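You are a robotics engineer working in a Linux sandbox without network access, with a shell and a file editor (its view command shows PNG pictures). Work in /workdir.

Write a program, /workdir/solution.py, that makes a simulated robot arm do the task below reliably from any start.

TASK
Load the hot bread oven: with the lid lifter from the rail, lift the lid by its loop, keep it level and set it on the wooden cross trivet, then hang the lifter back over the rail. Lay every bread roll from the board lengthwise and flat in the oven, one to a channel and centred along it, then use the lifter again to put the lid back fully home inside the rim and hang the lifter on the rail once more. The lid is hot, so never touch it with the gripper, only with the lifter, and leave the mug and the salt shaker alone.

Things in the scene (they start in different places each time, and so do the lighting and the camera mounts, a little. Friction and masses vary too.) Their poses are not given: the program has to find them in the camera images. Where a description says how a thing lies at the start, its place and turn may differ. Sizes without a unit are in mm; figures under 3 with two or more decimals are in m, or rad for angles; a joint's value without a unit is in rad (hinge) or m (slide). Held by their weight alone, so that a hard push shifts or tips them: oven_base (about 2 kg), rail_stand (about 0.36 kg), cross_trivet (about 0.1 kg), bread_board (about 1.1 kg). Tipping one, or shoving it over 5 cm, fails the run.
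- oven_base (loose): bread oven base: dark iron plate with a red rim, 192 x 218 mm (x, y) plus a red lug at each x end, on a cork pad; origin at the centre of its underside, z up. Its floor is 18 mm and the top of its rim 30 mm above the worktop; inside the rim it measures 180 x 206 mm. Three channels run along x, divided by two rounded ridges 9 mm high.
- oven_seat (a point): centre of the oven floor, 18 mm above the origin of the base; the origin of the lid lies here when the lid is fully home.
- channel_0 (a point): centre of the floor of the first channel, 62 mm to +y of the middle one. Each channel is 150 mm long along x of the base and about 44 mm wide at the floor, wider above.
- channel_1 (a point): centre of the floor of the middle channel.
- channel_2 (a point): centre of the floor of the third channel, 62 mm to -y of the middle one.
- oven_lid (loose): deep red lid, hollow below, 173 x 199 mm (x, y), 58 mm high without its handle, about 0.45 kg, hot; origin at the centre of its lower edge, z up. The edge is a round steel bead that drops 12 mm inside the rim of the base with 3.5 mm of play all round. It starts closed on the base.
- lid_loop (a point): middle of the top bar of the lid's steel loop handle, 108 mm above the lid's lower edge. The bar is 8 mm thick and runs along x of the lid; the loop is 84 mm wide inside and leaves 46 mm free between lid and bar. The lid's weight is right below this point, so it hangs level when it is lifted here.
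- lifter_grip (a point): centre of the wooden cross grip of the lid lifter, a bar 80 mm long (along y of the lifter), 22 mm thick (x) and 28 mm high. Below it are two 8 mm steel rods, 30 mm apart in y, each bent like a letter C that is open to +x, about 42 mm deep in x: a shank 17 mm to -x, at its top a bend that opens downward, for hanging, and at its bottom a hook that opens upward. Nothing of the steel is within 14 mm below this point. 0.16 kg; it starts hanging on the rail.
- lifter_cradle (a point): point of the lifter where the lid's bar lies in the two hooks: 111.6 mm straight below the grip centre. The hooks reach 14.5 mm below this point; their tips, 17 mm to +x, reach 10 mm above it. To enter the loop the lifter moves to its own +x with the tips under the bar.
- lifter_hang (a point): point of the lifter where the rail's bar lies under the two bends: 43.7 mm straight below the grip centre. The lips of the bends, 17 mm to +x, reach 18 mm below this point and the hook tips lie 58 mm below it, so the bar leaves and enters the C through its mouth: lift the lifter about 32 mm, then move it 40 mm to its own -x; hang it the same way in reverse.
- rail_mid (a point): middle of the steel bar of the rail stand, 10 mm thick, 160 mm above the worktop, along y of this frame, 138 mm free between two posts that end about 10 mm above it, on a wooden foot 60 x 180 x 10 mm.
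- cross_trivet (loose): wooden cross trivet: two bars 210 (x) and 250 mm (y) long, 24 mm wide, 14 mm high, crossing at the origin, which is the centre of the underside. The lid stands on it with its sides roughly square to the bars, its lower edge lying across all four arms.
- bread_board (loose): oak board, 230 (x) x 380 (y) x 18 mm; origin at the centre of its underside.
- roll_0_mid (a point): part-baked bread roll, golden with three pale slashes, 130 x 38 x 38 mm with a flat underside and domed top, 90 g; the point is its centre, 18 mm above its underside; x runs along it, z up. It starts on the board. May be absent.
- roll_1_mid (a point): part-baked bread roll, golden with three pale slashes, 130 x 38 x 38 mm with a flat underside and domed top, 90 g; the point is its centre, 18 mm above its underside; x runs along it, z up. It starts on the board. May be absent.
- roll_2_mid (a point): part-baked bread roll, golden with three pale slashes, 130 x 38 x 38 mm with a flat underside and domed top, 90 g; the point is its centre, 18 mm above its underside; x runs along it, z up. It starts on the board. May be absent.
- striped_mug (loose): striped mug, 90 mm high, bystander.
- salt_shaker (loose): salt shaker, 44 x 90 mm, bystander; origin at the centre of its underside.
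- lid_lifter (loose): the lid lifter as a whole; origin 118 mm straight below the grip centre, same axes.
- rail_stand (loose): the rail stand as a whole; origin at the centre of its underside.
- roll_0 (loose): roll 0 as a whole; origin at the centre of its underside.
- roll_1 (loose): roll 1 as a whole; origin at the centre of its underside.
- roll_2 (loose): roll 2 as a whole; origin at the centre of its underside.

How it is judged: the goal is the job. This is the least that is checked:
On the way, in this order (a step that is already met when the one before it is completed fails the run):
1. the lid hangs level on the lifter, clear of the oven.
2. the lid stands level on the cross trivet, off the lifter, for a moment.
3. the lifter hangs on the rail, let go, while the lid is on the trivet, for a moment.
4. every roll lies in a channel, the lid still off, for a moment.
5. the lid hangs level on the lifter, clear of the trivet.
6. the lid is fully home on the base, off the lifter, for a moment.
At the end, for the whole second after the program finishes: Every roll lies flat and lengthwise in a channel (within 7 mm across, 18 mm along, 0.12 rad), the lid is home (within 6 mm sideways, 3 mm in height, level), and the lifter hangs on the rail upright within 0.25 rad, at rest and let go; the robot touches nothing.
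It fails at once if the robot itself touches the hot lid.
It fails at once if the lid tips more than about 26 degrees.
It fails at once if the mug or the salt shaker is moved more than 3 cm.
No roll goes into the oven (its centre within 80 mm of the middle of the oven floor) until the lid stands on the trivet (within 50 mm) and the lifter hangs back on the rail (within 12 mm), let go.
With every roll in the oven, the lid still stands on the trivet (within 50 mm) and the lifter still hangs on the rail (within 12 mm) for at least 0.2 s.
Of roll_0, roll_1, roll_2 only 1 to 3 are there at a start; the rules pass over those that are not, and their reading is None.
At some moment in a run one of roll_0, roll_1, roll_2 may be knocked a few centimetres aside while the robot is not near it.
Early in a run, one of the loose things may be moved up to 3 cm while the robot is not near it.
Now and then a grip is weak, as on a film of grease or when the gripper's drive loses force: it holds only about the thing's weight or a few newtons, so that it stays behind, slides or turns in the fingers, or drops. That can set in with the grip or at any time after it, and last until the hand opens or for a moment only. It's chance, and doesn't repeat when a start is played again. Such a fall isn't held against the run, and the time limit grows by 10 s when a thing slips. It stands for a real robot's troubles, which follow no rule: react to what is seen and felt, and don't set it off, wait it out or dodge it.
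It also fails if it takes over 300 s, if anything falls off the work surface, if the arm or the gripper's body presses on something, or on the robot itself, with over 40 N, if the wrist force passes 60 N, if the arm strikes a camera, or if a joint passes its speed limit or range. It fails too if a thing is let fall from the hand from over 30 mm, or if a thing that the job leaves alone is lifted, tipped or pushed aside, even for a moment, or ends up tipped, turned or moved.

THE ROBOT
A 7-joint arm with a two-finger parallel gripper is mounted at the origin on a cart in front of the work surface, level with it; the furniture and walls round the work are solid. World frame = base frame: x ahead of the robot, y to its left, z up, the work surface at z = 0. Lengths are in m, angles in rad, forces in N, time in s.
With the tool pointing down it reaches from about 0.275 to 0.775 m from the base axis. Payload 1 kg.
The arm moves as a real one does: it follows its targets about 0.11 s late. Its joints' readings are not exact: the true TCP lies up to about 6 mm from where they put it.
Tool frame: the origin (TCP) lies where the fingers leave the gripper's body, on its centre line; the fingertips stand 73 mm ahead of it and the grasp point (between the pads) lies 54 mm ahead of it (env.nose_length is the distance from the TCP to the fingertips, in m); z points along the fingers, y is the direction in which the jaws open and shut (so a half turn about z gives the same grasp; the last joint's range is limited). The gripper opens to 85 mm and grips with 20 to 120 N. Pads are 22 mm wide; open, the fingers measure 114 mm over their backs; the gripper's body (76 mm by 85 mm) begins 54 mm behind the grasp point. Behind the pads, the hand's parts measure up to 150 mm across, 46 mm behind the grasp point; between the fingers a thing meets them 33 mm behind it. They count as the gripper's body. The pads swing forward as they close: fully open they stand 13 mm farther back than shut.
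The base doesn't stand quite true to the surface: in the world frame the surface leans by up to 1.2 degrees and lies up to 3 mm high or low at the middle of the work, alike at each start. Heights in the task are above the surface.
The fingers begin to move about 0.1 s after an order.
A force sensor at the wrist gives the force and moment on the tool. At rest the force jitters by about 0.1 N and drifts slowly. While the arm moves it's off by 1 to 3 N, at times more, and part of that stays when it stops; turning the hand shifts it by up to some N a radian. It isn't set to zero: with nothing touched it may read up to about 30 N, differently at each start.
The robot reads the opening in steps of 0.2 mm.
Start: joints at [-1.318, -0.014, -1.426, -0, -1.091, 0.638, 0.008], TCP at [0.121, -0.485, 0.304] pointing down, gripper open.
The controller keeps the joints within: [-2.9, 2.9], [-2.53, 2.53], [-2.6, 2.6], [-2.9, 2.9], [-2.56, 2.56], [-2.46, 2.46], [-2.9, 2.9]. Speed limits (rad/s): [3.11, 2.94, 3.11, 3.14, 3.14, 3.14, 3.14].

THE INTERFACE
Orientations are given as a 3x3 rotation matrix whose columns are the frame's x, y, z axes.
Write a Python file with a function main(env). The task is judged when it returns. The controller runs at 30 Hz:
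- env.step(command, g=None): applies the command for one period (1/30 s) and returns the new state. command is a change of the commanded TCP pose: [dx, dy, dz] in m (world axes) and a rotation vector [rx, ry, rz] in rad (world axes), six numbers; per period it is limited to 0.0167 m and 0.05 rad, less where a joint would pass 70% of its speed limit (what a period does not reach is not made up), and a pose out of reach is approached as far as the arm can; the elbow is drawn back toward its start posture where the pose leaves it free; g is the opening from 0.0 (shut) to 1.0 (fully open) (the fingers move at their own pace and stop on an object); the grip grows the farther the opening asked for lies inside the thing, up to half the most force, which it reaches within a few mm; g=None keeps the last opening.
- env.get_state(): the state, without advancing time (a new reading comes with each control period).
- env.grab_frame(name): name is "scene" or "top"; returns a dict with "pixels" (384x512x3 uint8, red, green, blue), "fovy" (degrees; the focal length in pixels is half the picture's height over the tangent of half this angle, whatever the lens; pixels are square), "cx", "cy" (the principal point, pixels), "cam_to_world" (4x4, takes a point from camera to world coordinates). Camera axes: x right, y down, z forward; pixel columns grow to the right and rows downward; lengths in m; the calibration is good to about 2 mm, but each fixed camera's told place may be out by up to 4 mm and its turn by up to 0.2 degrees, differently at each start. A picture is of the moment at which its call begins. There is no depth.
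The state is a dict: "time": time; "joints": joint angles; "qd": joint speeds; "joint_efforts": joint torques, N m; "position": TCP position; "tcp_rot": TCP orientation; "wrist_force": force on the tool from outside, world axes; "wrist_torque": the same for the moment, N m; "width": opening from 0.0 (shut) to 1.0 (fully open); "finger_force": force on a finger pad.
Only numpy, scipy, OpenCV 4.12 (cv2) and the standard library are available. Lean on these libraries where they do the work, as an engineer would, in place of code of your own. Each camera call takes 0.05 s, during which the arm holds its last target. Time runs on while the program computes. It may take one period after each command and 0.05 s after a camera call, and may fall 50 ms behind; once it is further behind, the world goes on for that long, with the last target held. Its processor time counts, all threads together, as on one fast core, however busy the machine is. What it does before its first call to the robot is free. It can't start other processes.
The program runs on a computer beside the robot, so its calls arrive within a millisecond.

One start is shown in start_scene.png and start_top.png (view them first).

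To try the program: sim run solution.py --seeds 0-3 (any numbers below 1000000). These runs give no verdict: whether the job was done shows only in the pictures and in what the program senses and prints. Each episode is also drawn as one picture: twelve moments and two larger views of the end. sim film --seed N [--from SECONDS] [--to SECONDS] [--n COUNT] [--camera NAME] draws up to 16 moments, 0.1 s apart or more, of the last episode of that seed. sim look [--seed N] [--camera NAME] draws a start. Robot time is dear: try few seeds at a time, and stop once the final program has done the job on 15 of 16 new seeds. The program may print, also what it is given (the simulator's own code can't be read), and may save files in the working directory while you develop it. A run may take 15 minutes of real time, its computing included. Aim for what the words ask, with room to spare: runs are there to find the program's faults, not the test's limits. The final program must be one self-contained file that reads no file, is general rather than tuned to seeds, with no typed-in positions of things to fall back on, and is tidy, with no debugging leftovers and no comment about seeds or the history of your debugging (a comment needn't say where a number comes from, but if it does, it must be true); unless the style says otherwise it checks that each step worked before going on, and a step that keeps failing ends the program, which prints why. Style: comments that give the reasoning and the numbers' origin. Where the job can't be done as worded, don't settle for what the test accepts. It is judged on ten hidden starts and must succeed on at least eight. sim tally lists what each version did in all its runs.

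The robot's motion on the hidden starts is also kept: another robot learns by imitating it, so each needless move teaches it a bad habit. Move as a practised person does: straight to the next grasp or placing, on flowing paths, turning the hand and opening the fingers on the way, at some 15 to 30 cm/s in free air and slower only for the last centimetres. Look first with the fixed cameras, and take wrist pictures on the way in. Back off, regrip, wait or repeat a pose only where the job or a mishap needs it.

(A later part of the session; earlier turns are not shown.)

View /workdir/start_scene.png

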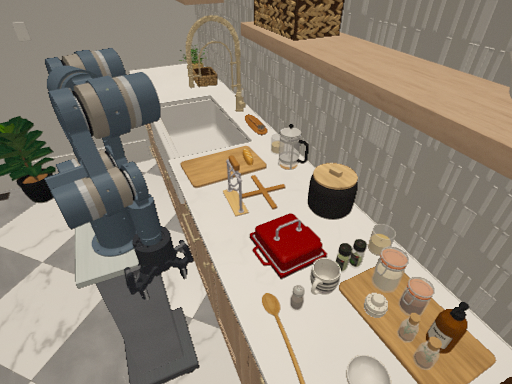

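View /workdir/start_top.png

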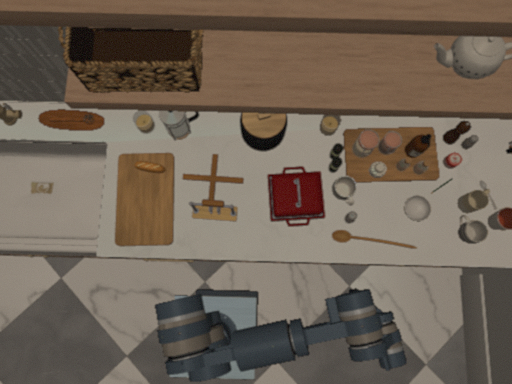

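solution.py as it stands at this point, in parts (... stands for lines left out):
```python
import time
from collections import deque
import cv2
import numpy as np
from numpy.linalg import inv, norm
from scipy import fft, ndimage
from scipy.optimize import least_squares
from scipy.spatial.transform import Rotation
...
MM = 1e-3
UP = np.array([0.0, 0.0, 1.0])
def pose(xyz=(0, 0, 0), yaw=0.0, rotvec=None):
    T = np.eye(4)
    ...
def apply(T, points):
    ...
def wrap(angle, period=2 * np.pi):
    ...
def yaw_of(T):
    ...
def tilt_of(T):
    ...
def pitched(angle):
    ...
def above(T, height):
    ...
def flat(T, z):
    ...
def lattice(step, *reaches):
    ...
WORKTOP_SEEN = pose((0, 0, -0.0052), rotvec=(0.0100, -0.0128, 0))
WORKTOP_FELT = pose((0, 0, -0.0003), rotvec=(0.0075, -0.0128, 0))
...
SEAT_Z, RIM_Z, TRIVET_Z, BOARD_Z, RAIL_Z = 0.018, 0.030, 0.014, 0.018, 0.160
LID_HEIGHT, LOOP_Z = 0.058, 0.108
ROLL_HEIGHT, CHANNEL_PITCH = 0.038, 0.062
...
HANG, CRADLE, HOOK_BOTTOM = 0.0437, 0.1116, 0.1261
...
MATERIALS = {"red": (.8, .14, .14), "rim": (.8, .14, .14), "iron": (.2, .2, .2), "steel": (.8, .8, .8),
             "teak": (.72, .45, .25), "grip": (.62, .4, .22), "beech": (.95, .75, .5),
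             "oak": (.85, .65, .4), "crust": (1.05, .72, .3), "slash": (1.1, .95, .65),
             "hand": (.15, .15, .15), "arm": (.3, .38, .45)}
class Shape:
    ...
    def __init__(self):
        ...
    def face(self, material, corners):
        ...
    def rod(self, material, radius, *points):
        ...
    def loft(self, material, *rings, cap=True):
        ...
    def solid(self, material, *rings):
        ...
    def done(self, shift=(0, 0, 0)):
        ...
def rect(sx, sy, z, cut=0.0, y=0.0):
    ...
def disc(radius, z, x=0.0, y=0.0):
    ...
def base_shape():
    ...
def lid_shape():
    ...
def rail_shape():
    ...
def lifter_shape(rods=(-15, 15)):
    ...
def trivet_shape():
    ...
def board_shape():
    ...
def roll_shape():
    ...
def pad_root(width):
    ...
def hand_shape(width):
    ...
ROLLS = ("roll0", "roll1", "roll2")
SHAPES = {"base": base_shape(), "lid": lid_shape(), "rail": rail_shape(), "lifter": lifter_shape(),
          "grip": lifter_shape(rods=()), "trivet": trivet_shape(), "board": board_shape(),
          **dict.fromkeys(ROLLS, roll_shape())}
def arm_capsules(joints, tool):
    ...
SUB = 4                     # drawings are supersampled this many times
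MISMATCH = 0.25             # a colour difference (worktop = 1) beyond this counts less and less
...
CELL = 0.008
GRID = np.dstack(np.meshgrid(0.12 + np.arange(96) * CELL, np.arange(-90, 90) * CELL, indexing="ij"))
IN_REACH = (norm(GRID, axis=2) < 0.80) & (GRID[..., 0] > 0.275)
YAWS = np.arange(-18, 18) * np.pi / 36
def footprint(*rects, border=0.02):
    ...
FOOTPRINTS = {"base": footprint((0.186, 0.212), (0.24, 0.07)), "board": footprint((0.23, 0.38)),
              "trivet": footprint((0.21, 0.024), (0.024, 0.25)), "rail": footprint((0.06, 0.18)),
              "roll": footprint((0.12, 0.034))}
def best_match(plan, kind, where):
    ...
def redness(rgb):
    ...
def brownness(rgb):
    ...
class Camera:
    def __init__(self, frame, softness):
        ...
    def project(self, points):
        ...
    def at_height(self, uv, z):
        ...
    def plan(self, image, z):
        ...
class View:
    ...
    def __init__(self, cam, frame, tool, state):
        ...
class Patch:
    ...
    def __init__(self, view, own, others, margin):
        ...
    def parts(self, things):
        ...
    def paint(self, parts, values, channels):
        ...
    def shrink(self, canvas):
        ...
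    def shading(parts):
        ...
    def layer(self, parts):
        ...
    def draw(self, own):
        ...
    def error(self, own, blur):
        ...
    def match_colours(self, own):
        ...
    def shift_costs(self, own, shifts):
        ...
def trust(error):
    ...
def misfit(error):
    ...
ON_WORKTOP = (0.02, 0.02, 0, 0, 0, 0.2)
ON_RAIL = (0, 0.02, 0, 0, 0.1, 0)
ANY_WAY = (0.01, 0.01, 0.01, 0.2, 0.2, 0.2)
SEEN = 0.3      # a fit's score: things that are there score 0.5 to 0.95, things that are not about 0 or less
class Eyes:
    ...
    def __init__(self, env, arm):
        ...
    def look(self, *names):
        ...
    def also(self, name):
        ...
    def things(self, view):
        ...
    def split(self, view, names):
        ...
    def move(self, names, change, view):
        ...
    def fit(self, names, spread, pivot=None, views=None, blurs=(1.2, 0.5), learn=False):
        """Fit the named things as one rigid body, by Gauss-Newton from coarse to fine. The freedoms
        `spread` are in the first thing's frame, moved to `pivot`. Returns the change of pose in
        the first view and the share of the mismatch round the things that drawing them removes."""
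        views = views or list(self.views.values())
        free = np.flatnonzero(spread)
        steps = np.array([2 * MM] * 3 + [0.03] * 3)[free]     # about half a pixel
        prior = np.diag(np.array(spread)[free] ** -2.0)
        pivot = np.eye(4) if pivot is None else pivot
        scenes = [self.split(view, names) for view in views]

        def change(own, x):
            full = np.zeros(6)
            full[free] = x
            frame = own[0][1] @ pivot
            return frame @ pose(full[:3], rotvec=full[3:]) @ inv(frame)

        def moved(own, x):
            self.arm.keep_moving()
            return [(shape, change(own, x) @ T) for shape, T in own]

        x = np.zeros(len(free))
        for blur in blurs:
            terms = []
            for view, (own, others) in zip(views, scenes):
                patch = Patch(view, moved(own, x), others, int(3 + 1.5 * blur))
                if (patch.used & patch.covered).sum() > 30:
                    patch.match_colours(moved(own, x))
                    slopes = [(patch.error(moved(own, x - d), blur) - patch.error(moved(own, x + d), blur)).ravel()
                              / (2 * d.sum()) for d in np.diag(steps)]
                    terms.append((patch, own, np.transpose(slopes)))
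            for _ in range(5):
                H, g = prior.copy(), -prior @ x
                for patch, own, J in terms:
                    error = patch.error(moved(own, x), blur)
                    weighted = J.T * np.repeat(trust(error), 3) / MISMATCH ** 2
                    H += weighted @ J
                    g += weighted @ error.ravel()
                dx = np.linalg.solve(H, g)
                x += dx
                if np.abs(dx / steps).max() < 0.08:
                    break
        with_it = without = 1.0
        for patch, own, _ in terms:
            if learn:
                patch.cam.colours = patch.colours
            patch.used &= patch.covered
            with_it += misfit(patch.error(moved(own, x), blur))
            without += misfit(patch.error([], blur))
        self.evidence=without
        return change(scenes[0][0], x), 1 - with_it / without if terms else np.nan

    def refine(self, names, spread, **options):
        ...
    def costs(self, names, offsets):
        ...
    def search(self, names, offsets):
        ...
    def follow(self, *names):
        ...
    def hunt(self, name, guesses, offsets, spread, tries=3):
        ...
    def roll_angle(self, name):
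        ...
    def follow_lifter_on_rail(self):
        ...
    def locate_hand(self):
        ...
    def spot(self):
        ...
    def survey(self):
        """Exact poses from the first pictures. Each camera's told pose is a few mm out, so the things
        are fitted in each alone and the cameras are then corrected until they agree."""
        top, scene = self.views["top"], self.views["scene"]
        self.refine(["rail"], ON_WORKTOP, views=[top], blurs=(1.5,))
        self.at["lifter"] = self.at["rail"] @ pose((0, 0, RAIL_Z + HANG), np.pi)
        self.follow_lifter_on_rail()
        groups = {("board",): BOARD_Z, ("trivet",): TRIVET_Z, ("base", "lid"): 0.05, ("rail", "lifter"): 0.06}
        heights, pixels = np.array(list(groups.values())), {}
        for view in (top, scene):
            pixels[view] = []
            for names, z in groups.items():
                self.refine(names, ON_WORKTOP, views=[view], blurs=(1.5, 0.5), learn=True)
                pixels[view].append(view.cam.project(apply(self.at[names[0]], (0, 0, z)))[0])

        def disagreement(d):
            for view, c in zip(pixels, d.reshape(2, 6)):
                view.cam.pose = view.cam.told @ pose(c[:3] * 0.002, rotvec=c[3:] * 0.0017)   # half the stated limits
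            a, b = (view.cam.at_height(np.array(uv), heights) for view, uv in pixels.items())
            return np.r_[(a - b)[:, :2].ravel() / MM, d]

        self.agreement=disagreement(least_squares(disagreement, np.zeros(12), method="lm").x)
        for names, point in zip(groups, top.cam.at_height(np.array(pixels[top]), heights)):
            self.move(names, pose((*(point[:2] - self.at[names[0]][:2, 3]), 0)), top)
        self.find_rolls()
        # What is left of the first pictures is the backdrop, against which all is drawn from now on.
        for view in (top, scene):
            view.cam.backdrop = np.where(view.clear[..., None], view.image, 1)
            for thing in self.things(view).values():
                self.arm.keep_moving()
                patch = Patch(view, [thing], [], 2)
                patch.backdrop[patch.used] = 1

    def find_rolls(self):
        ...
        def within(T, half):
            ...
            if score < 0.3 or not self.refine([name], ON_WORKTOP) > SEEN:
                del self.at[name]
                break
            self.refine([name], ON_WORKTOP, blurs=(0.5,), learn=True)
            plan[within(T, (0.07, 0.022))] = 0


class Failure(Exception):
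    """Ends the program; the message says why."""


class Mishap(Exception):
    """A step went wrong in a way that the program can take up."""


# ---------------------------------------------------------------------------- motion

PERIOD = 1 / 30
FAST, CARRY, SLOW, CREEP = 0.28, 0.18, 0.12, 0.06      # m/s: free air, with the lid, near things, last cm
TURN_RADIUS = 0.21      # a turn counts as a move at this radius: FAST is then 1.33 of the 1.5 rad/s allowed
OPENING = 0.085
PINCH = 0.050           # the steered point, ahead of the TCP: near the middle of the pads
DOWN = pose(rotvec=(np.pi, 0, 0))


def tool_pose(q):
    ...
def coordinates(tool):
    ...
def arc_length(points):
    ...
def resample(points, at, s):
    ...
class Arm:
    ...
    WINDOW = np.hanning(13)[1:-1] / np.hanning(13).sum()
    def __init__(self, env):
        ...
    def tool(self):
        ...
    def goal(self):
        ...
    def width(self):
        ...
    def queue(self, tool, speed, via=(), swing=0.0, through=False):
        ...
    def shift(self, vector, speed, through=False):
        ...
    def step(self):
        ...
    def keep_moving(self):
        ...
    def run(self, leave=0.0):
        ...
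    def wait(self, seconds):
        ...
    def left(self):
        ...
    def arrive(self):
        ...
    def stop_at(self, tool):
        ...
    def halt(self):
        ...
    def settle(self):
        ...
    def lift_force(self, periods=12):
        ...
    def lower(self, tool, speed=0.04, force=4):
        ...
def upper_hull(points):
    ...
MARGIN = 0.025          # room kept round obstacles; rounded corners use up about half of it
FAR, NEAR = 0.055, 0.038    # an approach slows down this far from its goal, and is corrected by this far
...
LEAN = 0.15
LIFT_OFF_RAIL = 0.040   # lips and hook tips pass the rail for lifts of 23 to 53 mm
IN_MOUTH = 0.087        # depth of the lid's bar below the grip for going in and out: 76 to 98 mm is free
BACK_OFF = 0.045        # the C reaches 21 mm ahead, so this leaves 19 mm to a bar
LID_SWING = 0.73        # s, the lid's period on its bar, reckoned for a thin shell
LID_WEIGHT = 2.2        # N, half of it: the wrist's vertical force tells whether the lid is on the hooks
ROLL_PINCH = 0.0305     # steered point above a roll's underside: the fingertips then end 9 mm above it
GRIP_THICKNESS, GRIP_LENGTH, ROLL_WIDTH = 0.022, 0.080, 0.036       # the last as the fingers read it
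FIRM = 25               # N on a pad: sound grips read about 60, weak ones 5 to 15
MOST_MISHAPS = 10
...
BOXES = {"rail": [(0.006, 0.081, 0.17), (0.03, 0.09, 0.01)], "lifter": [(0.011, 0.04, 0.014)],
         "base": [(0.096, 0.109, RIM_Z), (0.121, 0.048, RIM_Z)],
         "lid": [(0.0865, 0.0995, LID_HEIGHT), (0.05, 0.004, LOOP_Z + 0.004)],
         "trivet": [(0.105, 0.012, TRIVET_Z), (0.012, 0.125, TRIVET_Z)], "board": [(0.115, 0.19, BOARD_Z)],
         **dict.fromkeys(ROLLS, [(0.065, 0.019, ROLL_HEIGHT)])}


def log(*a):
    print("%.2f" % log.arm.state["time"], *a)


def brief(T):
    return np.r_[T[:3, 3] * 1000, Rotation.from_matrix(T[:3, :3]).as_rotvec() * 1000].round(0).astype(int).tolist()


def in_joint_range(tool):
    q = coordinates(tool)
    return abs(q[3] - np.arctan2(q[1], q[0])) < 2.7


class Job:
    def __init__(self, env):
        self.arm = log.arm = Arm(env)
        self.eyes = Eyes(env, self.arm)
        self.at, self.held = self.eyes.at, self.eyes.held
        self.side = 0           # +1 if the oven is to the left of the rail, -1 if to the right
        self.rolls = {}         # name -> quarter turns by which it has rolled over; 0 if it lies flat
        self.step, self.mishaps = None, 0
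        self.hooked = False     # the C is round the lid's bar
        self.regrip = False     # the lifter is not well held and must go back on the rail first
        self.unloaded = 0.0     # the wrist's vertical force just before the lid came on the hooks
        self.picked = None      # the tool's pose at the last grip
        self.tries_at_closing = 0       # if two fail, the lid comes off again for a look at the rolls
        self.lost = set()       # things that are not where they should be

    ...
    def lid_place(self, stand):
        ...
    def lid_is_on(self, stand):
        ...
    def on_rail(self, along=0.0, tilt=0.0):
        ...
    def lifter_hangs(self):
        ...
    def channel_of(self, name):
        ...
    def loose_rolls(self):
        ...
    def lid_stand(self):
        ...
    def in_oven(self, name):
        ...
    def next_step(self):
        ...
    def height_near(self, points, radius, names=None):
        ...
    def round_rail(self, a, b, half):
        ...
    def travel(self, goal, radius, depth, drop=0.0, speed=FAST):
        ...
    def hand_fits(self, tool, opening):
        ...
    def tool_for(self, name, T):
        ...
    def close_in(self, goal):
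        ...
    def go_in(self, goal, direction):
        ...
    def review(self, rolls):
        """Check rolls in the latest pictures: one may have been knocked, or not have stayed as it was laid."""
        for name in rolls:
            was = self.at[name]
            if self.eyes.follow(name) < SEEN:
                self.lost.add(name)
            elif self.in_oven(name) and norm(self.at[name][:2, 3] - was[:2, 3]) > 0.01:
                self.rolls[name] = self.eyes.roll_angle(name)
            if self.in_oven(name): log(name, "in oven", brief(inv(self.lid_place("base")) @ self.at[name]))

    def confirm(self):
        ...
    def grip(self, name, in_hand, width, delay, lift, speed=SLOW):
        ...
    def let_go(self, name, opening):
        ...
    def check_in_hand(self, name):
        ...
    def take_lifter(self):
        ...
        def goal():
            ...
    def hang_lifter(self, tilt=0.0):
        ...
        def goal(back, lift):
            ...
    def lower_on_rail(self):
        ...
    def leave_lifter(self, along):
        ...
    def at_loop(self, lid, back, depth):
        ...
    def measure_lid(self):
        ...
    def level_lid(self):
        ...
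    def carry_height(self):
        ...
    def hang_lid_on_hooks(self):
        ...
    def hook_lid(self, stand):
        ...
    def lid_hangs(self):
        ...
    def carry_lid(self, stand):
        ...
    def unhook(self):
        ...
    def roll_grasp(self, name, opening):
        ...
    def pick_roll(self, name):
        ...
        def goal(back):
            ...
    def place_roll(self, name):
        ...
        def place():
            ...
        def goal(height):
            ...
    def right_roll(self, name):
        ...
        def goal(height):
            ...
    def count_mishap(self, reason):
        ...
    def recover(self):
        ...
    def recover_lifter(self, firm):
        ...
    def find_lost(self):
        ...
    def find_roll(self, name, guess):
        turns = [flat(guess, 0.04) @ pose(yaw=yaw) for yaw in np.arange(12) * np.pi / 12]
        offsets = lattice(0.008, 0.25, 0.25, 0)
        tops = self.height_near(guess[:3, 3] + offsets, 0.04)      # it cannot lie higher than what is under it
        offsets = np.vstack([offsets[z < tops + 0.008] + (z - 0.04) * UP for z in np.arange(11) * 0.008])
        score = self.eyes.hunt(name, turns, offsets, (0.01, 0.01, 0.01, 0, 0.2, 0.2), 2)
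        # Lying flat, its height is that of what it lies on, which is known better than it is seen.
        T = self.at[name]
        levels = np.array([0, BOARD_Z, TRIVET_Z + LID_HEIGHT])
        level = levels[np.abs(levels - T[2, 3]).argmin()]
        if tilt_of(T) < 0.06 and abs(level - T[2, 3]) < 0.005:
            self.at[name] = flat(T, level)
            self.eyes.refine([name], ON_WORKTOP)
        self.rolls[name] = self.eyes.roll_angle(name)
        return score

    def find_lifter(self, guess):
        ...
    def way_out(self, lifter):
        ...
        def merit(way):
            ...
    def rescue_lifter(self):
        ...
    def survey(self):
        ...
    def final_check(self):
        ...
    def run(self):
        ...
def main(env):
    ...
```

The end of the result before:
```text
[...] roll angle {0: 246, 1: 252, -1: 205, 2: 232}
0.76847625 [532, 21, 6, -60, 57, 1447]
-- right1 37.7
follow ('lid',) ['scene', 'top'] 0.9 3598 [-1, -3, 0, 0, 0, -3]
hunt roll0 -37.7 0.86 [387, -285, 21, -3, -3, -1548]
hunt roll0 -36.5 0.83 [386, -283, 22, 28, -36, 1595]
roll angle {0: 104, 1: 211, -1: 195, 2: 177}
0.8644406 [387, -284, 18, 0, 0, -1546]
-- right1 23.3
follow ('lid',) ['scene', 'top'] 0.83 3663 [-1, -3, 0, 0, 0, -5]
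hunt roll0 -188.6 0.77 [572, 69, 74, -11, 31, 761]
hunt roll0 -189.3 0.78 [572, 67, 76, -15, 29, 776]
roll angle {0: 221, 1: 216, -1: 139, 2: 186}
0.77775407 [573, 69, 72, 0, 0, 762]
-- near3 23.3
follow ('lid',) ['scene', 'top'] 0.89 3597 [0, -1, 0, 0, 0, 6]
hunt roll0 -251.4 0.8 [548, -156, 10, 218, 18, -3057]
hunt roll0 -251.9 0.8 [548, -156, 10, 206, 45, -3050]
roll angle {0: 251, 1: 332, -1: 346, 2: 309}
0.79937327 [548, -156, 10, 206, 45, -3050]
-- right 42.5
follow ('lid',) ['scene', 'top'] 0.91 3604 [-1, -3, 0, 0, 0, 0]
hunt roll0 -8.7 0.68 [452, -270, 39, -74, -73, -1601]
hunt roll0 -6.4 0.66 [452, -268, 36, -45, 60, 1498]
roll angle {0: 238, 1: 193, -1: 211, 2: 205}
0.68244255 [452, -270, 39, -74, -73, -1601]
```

```bash
cd /workdir; export OMP_NUM_THREADS=1; mkdir -p bak; cp a_geom.py b_eyes.py c_arm.py d_job.py rec.py bak/; python3 - <<'E'
import re
F={f:open(f).read() for f in ('a_geom.py','b_eyes.py','c_arm.py','d_job.py')}
def rep(f,a,b):
    assert F[f].count(a)==1,(f,F[f].count(a),a); F[f]=F[f].replace(a,b)
def cut(f,a,b,new=''):
    s=F[f]; i=s.index(a); j=s.index(b,i) if b else len(s); F[f]=s[:i]+new+s[j:]
A,B,C,D=F
cut(D,'def log(*a)','def in_joint_range')
rep(D,'self.arm = log.arm = Arm(env)','self.arm = Arm(env)')
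for f in F:
    F[f]=re.sub(r'(?m)^ +(if self.in_oven\(name\): )?log\(.*\n','',F[f])
rep(B,'        self.evidence=without\n','')
rep(B,'self.agreement=disagreement(least_squares(disagreement, np.zeros(12), method="lm").x)','disagreement(least_squares(disagreement, np.zeros(12), method="lm").x)      # leaves the cameras corrected')
cut(B,'\n\nclass Failure',None)
cut(D,'        # Lying flat, its height is that','        self.rolls[name] = self.eyes.roll_angle(name)\n        return score','''        # Lying level, its height is that of what it lies on, which is known better than it is seen.
        T = self.at[name]
        ground = self.height_near(T[None, :3, 3], 0, set(self.at) - set(ROLLS))[0]
        if tilt_of(T) < 0.12 and T[2, 3] > ground - 0.005:
            self.at[name] = flat(T, ground)
            self.eyes.follow(name)
''')
F[A]='''"""Load the hot bread oven.

Lifter off the rail, lid to the trivet, lifter back; rolls into the channels; lifter again, lid home,
lifter back.

Eyes   finds things by drawing their known shapes and fitting the drawings to the two fixed cameras.
Arm    plays smoothed moves, keeps moving while pictures are worked on, and watches the grip.
Job    picks each step from how things stand, so a knock or a slip only changes which step is next.

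Poses are 4x4 matrices. Lengths are in m, except in the shapes, which are entered in mm.
"""
'''+F[A]
rep(A,'''nothing

# ----''','''nothing


class Failure(Exception):
    """Ends the program; the message says why."""


class Mishap(Exception):
    """A step went wrong in a way that the program can take up."""


# ----''')
for f in F: open(f,'w').write(F[f])
E
cat a_geom.py b_eyes.py c_arm.py d_job.py > solution.py; awk 'length>120{print FILENAME":"FNR": "length}' a_geom.py b_eyes.py c_arm.py d_job.py; grep -n "log(\|brief\|evidence" solution.py; wc solution.py; python3 -m pyflakes solution.py 2>&1 | head; cat -n d_job.py | sed -n 1,330p
```

```text
d_job.py:143: 122
d_job.py:170: 121
d_job.py:442: 121
d_job.py:605: 122
 1634  9746 79599 solution.py
solution.py:1218:9: local variable 'before' is assigned to but never used
solution.py:1427:14: local variable 'eyes' is assigned to but never used
     1	
     2	
     3	# ---------------------------------------------------------------------------- the job
     4	
     5	MARGIN = 0.025          # room kept round obstacles; rounded corners use up about half of it
     6	FAR, NEAR = 0.055, 0.038    # an approach slows down this far from its goal, and is corrected by this far
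     7	# Over the trivet an upright wrist would come within a cm of the wall shelf, so the lifter is
     8	# held with the hand leaning; at the lid that puts the wrist 4 cm nearer the robot.
     9	LEAN = 0.15
    10	LIFT_OFF_RAIL = 0.040   # lips and hook tips pass the rail for lifts of 23 to 53 mm
    11	IN_MOUTH = 0.087        # depth of the lid's bar below the grip for going in and out: 76 to 98 mm is free
    12	BACK_OFF = 0.045        # the C reaches 21 mm ahead, so this leaves 19 mm to a bar
    13	LID_SWING = 0.73        # s, the lid's period on its bar, reckoned for a thin shell
    14	LID_WEIGHT = 2.2        # N, half of it: the wrist's vertical force tells whether the lid is on the hooks
    15	ROLL_PINCH = 0.0305     # steered point above a roll's underside: the fingertips then end 9 mm above it
    16	GRIP_THICKNESS, GRIP_LENGTH, ROLL_WIDTH = 0.022, 0.080, 0.036       # the last as the fingers read it
    17	FIRM = 25               # N on a pad: sound grips read about 60, weak ones 5 to 15
    18	MOST_MISHAPS = 10
    19	
    20	# Half-sizes and tops of boxes that cover each thing, for planning.
    21	BOXES = {"rail": [(0.006, 0.081, 0.17), (0.03, 0.09, 0.01)], "lifter": [(0.011, 0.04, 0.014)],
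    22	         "base": [(0.096, 0.109, RIM_Z), (0.121, 0.048, RIM_Z)],
    23	         "lid": [(0.0865, 0.0995, LID_HEIGHT), (0.05, 0.004, LOOP_Z + 0.004)],
    24	         "trivet": [(0.105, 0.012, TRIVET_Z), (0.012, 0.125, TRIVET_Z)], "board": [(0.115, 0.19, BOARD_Z)],
    25	         **dict.fromkeys(ROLLS, [(0.065, 0.019, ROLL_HEIGHT)])}
    26	
    27	
    28	def in_joint_range(tool):
    29	    q = coordinates(tool)
    30	    return abs(q[3] - np.arctan2(q[1], q[0])) < 2.7
    31	
    32	
    33	class Job:
    34	    def __init__(self, env):
    35	        self.arm = Arm(env)
    36	        self.eyes = Eyes(env, self.arm)
    37	        self.at, self.held = self.eyes.at, self.eyes.held
    38	        self.side = 0           # +1 if the oven is to the left of the rail, -1 if to the right
    39	        self.rolls = {}         # name -> quarter turns by which it has rolled over; 0 if it lies flat
    40	        self.step, self.mishaps = None, 0
    41	        self.hooked = False     # the C is round the lid's bar
    42	        self.regrip = False     # the lifter is not well held and must go back on the rail first
    43	        self.unloaded = 0.0     # the wrist's vertical force just before the lid came on the hooks
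    44	        self.picked = None      # the tool's pose at the last grip
    45	        self.tries_at_closing = 0       # if two fail, the lid comes off again for a look at the rolls
    46	        self.lost = set()       # things that are not where they should be
    47	
    48	    # -- how things stand
    49	
    50	    def lid_place(self, stand):
    51	        if stand == "trivet":
    52	            trivet = self.at["trivet"]
    53	            return pose((*trivet[:2, 3], TRIVET_Z), wrap(yaw_of(trivet), np.pi / 2))
    54	        return above(self.at["base"], SEAT_Z)
    55	
    56	    def lid_is_on(self, stand):
    57	        """On the trivet the edge crosses all four arms for 18 mm of offset. A lid that rides on the
    58	        rim is 6 mm high at its middle and tilts 0.06 rad, or more."""
    59	        if "lid" in self.held:
    60	            return False
    61	        off = inv(self.lid_place(stand)) @ self.at["lid"]
    62	        sideways, high, tilt = (0.016, 0.008, 0.05) if stand == "trivet" else (0.009, 0.005, 0.04)
    63	        return (np.abs(off[:2, 3]).max() < sideways and -0.009 < off[2, 3] < high
    64	                and tilt_of(off) < tilt and abs(yaw_of(off)) < 0.2)
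    65	
    66	    def on_rail(self, along=0.0, tilt=0.0):
    67	        """The lifter's pose as it hangs, open toward the robot."""
    68	        return self.at["rail"] @ pose((0, along, RAIL_Z), np.pi) @ pitched(tilt) @ pose(HANG * UP)
    69	
    70	    def lifter_hangs(self):
    71	        off = inv(self.at["rail"]) @ self.at["lifter"]
    72	        x, y, z = apply(off, -HANG * UP) - RAIL_Z * UP
    73	        return np.hypot(x, z) < 0.01 and abs(y) < 0.06 and tilt_of(off) < 0.5 and off[0, 0] < 0
    74	
    75	    def channel_of(self, name):
    76	        """The channel (-1, 0 or 1) in which the roll lies well, or None."""
    77	        if name in self.held or name in self.lost or self.rolls[name]:
    78	            return None
    79	        off = inv(self.lid_place("base")) @ self.at[name]
    80	        channel = np.clip(round(off[1, 3] / CHANNEL_PITCH), -1, 1)
    81	        good = (abs(off[0, 3]) < 0.014 and abs(off[1, 3] - channel * CHANNEL_PITCH) < 0.006
    82	                and abs(wrap(yaw_of(off), np.pi)) < 0.1 and abs(off[2, 3]) < 0.006 and tilt_of(off) < 0.1)
    83	        return channel if good else None
    84	
    85	    def loose_rolls(self):
    86	        return [name for name in self.rolls if self.channel_of(name) is None]
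    87	
    88	    def lid_stand(self):
    89	        """Where the lid belongs for now."""
    90	        return "trivet" if self.loose_rolls() or self.tries_at_closing > 1 else "base"
    91	
    92	    def in_oven(self, name):
    93	        return norm(self.at[name][:2, 3] - self.at["base"][:2, 3]) < 0.13
    94	
    95	    def next_step(self):
    96	        """What to do follows from how things stand, so the job takes up again wherever a mishap left it."""
    97	        loose, stand = self.loose_rolls(), self.lid_stand()
    98	        if "lid" in self.held:
    99	            return self.carry_lid, stand
   100	        if "lifter" in self.held:
   101	            if self.hooked:
   102	                return self.unhook,
   103	            return (self.hang_lifter,) if self.regrip or self.lid_is_on(stand) else (self.hook_lid, stand)
   104	        for name in set(loose) & set(self.held):
   105	            return self.right_roll if self.rolls[name] else self.place_roll, name
   106	        if not self.lifter_hangs():
   107	            return self.rescue_lifter,
   108	        if not self.lid_is_on(stand) or tilt_of(self.at["lifter"]) > 0.18:
   109	            return self.take_lifter,
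   110	        # A roll that lies badly in the oven comes first, because it blocks the others; then the nearest.
   111	        if loose:
   112	            return self.pick_roll, min(loose, key=lambda name: (not self.in_oven(name), self.at[name][0, 3]))
   113	        return None
   114	
   115	    # -- paths
   116	
   117	    def height_near(self, points, radius, names=None):
   118	        """For each point, the top of the highest thing within `radius` of it in plan."""
   119	        tops = np.zeros(len(points))
   120	        for name in names or self.at:
   121	            T = self.at[name]
   122	            local = np.abs((points[:, :2] - T[:2, 3]) @ flat(T, 0)[:2, :2])
   123	            for sx, sy, top in BOXES[name]:
   124	                near = norm(np.maximum(local - (sx, sy), 0), axis=1) <= radius
   125	                slope = local.clip(0, (sx, sy)) @ np.abs(T[2, :2]) if name == "lid" else 0
   126	                tops = np.maximum(tops, near * (T[2, 3] + top + slope))
   127	        return tops
   128	
   129	    def round_rail(self, a, b, half):
   130	        """Corners of the shortest way in plan from a to b for a load of half-sizes `half` (across and
   131	        along the rail). Going round keeps loads low, where a slip does least harm."""
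   132	        rail = self.at["rail"]
   133	        (ua, va), (ub, vb) = apply(inv(rail), [a, b])[:, :2]
   134	        across, along = np.add(half, MARGIN) + BOXES["rail"][0][:2]
   135	        if min(va, vb) > along or max(va, vb) < -along or min(ua, ub) > across - MARGIN:
   136	            return np.array([a[:2], b[:2]])
   137	        ways, onward = [], 1 if vb > va else -1
   138	        for side in (1, -1):
   139	            beside_other = any(abs(v) < along - MARGIN and u * side < 0 for u, v in ((ua, va), (ub, vb)))
   140	            near_edge = rail[0, 3] + side * across < 0.35       # a load dropped there might leave the worktop
   141	            if side == 1 or not (beside_other or near_edge):
   142	                first, last = np.clip((-along, along), va * onward + 1e-4, vb * onward - 1e-4)
   143	                v, u = upper_hull([(va * onward, ua * side), (first, across), (last, across), (vb * onward, ub * side)]).T
   144	                ways.append(apply(rail, np.c_[u * side, v * onward, 0 * u])[:, :2])
   145	        return min(ways, key=lambda way: arc_length(way)[-1])
   146	
   147	    def travel(self, goal, radius, depth, drop=0.0, speed=FAST):
   148	        """Queue a flowing move of the tool to `goal`, for a hand and load that reach `radius` round the
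   149	        steered point and `depth` below it. The last `drop` comes straight down."""
   150	        a, b = coordinates(self.arm.goal())[:3], coordinates(goal)[:3]
   151	        low = max(a[2], b[2]) - depth < RAIL_Z + 0.02
   152	        corners = self.round_rail(a, b, (radius, radius)) if low else np.array([a[:2], b[:2]])
   153	        at = arc_length(corners)
   154	        s = np.linspace(0, at[-1] + 1e-6, 40)
   155	        way = resample(corners, at, s)
   156	        z = self.height_near(way, radius + 0.008) + MARGIN + depth
   157	        z[0], z[-1] = max(z[0], a[2]), max(z[-1], b[2] + drop)
   158	        self.arm.queue(goal, speed, np.c_[way, np.interp(s, *upper_hull(np.c_[s, z]).T)])
   159	
   160	    def hand_fits(self, tool, opening):
   161	        """Whether the hand keeps 6 mm from the hot lid, the rail and the worktop. Beyond the job's things
   162	        stands the kitchen's clutter, mug and shaker included, which is taken to be 0.2 m high."""
   163	        tip = pad_root(opening) + 0.0445
   164	        points = [(x, k * (opening / 2 + y), z) for x in (-0.011, 0.011) for k in (-1, 1)
   165	                  for y, z in ((0, tip), (0.008, tip), (0.015, tip - 0.03), (0.036, tip - 0.045))]
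   166	        points += [(r * np.cos(a), r * np.sin(a), z) for a in np.arange(8) * np.pi / 4
   167	                   for r, z in ((0.045, -0.02), (0.045, -0.06), (0.045, -0.1), (0.04, -0.16), (0.12, -0.21))]
   168	        points = apply(tool, points)
   169	        things = np.vstack([apply(T, SHAPES[name].points) for name, T in self.at.items()])
   170	        outside = (points[:, 0] > things[:, 0].max() + 0.02) | (np.abs(points[:, 1]) > np.abs(things[:, 1]).max() + 0.04)
   171	        floor = np.maximum(self.height_near(points, 0.006, ("lid", "rail")) + 0.006, 0.2 * outside)
   172	        return (points[:, 2] > np.where(floor > 0.006, floor, 0.002)).all()
   173	
   174	    def tool_for(self, name, T):
   175	        """The tool pose that puts a held thing at T."""
   176	        return T @ inv(self.held[name])
   177	
   178	    def close_in(self, goal):
   179	        """Slow down toward `goal` and take a picture on the way; the slow stretch covers the work on it."""
   180	        self.arm.run()
   181	        self.arm.queue(goal, CREEP)
   182	        self.arm.wait(0.07)
   183	        self.eyes.look("scene")
   184	        self.eyes.locate_hand()
   185	
   186	    def go_in(self, goal, direction):
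   187	        """Queue the last stretch along `direction`, lining up first if the picture has moved the goal."""
   188	        miss = coordinates(goal) - coordinates(self.arm.goal())
   189	        if norm(np.cross(miss[:3], direction)) > 0.008 or abs(miss[3]) > 0.15:
   190	            self.arm.queue(pose(-NEAR * direction) @ goal, SLOW)
   191	        self.arm.queue(goal, SLOW)
   192	
   193	    def review(self, rolls):
   194	        """Check rolls in the latest pictures: one may have been knocked, or not have stayed as it was laid."""
   195	        for name in rolls:
   196	            was = self.at[name]
   197	            if self.eyes.follow(name) < SEEN:
   198	                self.lost.add(name)
   199	            elif self.in_oven(name) and norm(self.at[name][:2, 3] - was[:2, 3]) > 0.01:
   200	                self.rolls[name] = self.eyes.roll_angle(name)
   201	
   202	    def confirm(self):
   203	        """Break off a step, before it takes hold of anything, if the pictures now call for another."""
   204	        if self.lost:
   205	            raise Mishap(f"{' and '.join(self.lost)} not in the expected place")
   206	        if self.next_step() != self.step:
   207	            raise Mishap("earlier work needs doing again")
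   208	
   209	    # -- the fingers
   210	
   211	    def grip(self, name, in_hand, width, delay, lift, speed=SLOW):
   212	        """Close on a thing that is `width` thick and lift it. Both the fingers and the arm answer late,
   213	        so the closing is ordered before the hand stops and the lift just before the pads meet the thing."""
   214	        arm = self.arm
   215	        arm.run()
   216	        arm.wait(delay)
   217	        was, arm.opening, self.picked = arm.opening, width - 0.01, arm.goal()
   218	        for _ in range(20):
   219	            arm.step()
   220	            if arm.width() < width + 0.003:
   221	                break
   222	        arm.shift(lift, speed, through=name in self.rolls)
   223	        for _ in range(5):
   224	            if arm.state["finger_force"] < 35:
   225	                arm.step()
   226	        if abs(arm.width() - width) > 0.008 or arm.state["finger_force"] < 1:
   227	            self.lost.add(name)
   228	            arm.opening = was
   229	            raise Mishap(f"the fingers did not close on {name}")
   230	        del self.at[name]
   231	        self.held[name] = pose((0, 0, (inv(arm.tool()) @ self.picked)[2, 3])) @ in_hand
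   232	        arm.least_width, arm.least_force = arm.width() - 0.004, FIRM
   233	
   234	    def let_go(self, name, opening):
   235	        arm = self.arm
   236	        arm.least_width = arm.least_force = 0.0
   237	        arm.opening = min(opening, OPENING)
   238	        arm.wait(0.1)
   239	        self.at[name] = arm.tool() @ self.held.pop(name)
   240	
   241	    def check_in_hand(self, name):
   242	        """Measure how the load has slid or turned between the pads, whose plane faces the scene camera."""
   243	        before, view = self.held[name], self.eyes.views["scene"]
   244	        jumped = self.eyes.search([name], lattice(0.004, 0.032, 0.036) @ view.tool[:3, [0, 2]].T)
   245	        spread = (0.004, 0, 0.004 if jumped else 0.002, 0, 0.2 if jumped else 0.05, 0)
   246	        score = self.eyes.refine([name], spread, pivot=inv(self.held[name]) @ pose(PINCH * UP), views=[view])
   247	        slip = inv(before) @ self.held[name]
   248	        if not score > SEEN or (norm(slip[:3, 3]) < 0.006 and tilt_of(slip) < 0.08):
   249	            self.held[name] = before      # within the scatter of the measurement
   250	
   251	    # -- the lifter
   252	
   253	    def take_lifter(self):
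   254	        arm, eyes = self.arm, self.eyes
   255	        grasp = pose(yaw=-self.side * np.pi / 2) @ tool_pose((0, 0, 0, 0, -LEAN, 0))
   256	
   257	        def goal():
   258	            return self.on_rail((inv(self.at["rail"]) @ self.at["lifter"])[1, 3]) @ grasp
   259	
   260	        self.travel(above(goal(), FAR), 0.06, 0.02, drop=0.015)
   261	        if not self.rolls:
   262	            self.survey()
   263	        arm.wait(0.4)
   264	        arm.opening = 0.06
   265	        self.close_in(above(goal(), NEAR))
   266	        eyes.follow("rail", "lifter")
   267	        if eyes.follow_lifter_on_rail() < SEEN:
   268	            self.lost.add("lifter")
   269	            self.confirm()
   270	        self.go_in(goal(), -UP)
   271	        eyes.also("top")
   272	        if self.lid_is_on("trivet"):
   273	            self.review(self.rolls)
   274	            self.confirm()
   275	        elif self.lid_is_on("base"):
   276	            eyes.follow("base", "lid")
   277	        needed = not self.lid_is_on(self.lid_stand())     # or else it hangs askew and only needs straightening
   278	        self.grip("lifter", inv(grasp), GRIP_THICKNESS, 0.03, (LIFT_OFF_RAIL if needed else 0.008) * UP)
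   279	        self.regrip = False
   280	        if not needed:
   281	            return self.lower_on_rail()
   282	        arm.shift(BACK_OFF * self.at["rail"][:3, 0], SLOW)
   283	
   284	    def hang_lifter(self, tilt=0.0):
   285	        arm, eyes = self.arm, self.eyes
   286	
   287	        def goal(back, lift):
   288	            return self.tool_for("lifter", self.on_rail(0, tilt) @ pose((-back, 0, lift)))
   289	
   290	        self.travel(goal(FAR, LIFT_OFF_RAIL + 0.004), 0.028, HOOK_BOTTOM - 0.008, speed=CARRY if self.regrip else FAST)
   291	        self.close_in(goal(NEAR, LIFT_OFF_RAIL))
   292	        eyes.follow("rail")
   293	        self.check_in_hand("lifter")
   294	        self.go_in(goal(0, LIFT_OFF_RAIL), self.on_rail(0, tilt)[:3, 0])
   295	        arm.queue(goal(0, 0.007), SLOW)
   296	        if not self.regrip:
   297	            self.measure_lid()
   298	            if not self.lid_is_on(self.lid_stand()):
   299	                self.tries_at_closing += self.lid_stand() == "base"
   300	                raise Mishap("the lid has not gone right down")
   301	            self.confirm()
   302	            if self.lid_is_on("trivet"):
   303	                eyes.also("top")
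   304	                eyes.follow("board")
   305	                self.review(self.rolls)
   306	                self.tries_at_closing = 0
   307	        arm.lower(goal(0, 0.001))
   308	        self.leave_lifter(0)
   309	
   310	    def lower_on_rail(self):
   311	        """Hang the lifter straight back while its C is still round the rail."""
   312	        arm = self.arm
   313	        _, along, z = (inv(self.at["rail"]) @ arm.goal() @ self.held["lifter"])[:3, 3]
   314	        goal = self.tool_for("lifter", self.on_rail(along))
   315	        arm.queue(above(goal, max(z - RAIL_Z - HANG, 0)), CREEP)
   316	        arm.lower(goal, 0.03)
   317	        self.leave_lifter(along)
   318	
   319	    def leave_lifter(self, along):
   320	        self.let_go("lifter", self.arm.width() + 0.038)
   321	        self.at["lifter"] = self.on_rail(along)
   322	        self.arm.shift(-0.05 * self.arm.goal()[:3, 2], SLOW, through=True)
   323	
   324	    # -- the lid
   325	
   326	    def at_loop(self, lid, back, depth):
   327	        """Tool pose that has the lid's bar `depth` below the grip and `back` ahead of it. The C opens
   328	        toward the oven's side, so the lifter enters on its way from the rail without passing the loop."""
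   329	        bar = pose(apply(lid, LOOP_Z * UP), yaw_of(lid) + self.side * np.pi / 2)
   330	        return self.tool_for("lifter", bar @ pose((-back, 0, depth)))
```

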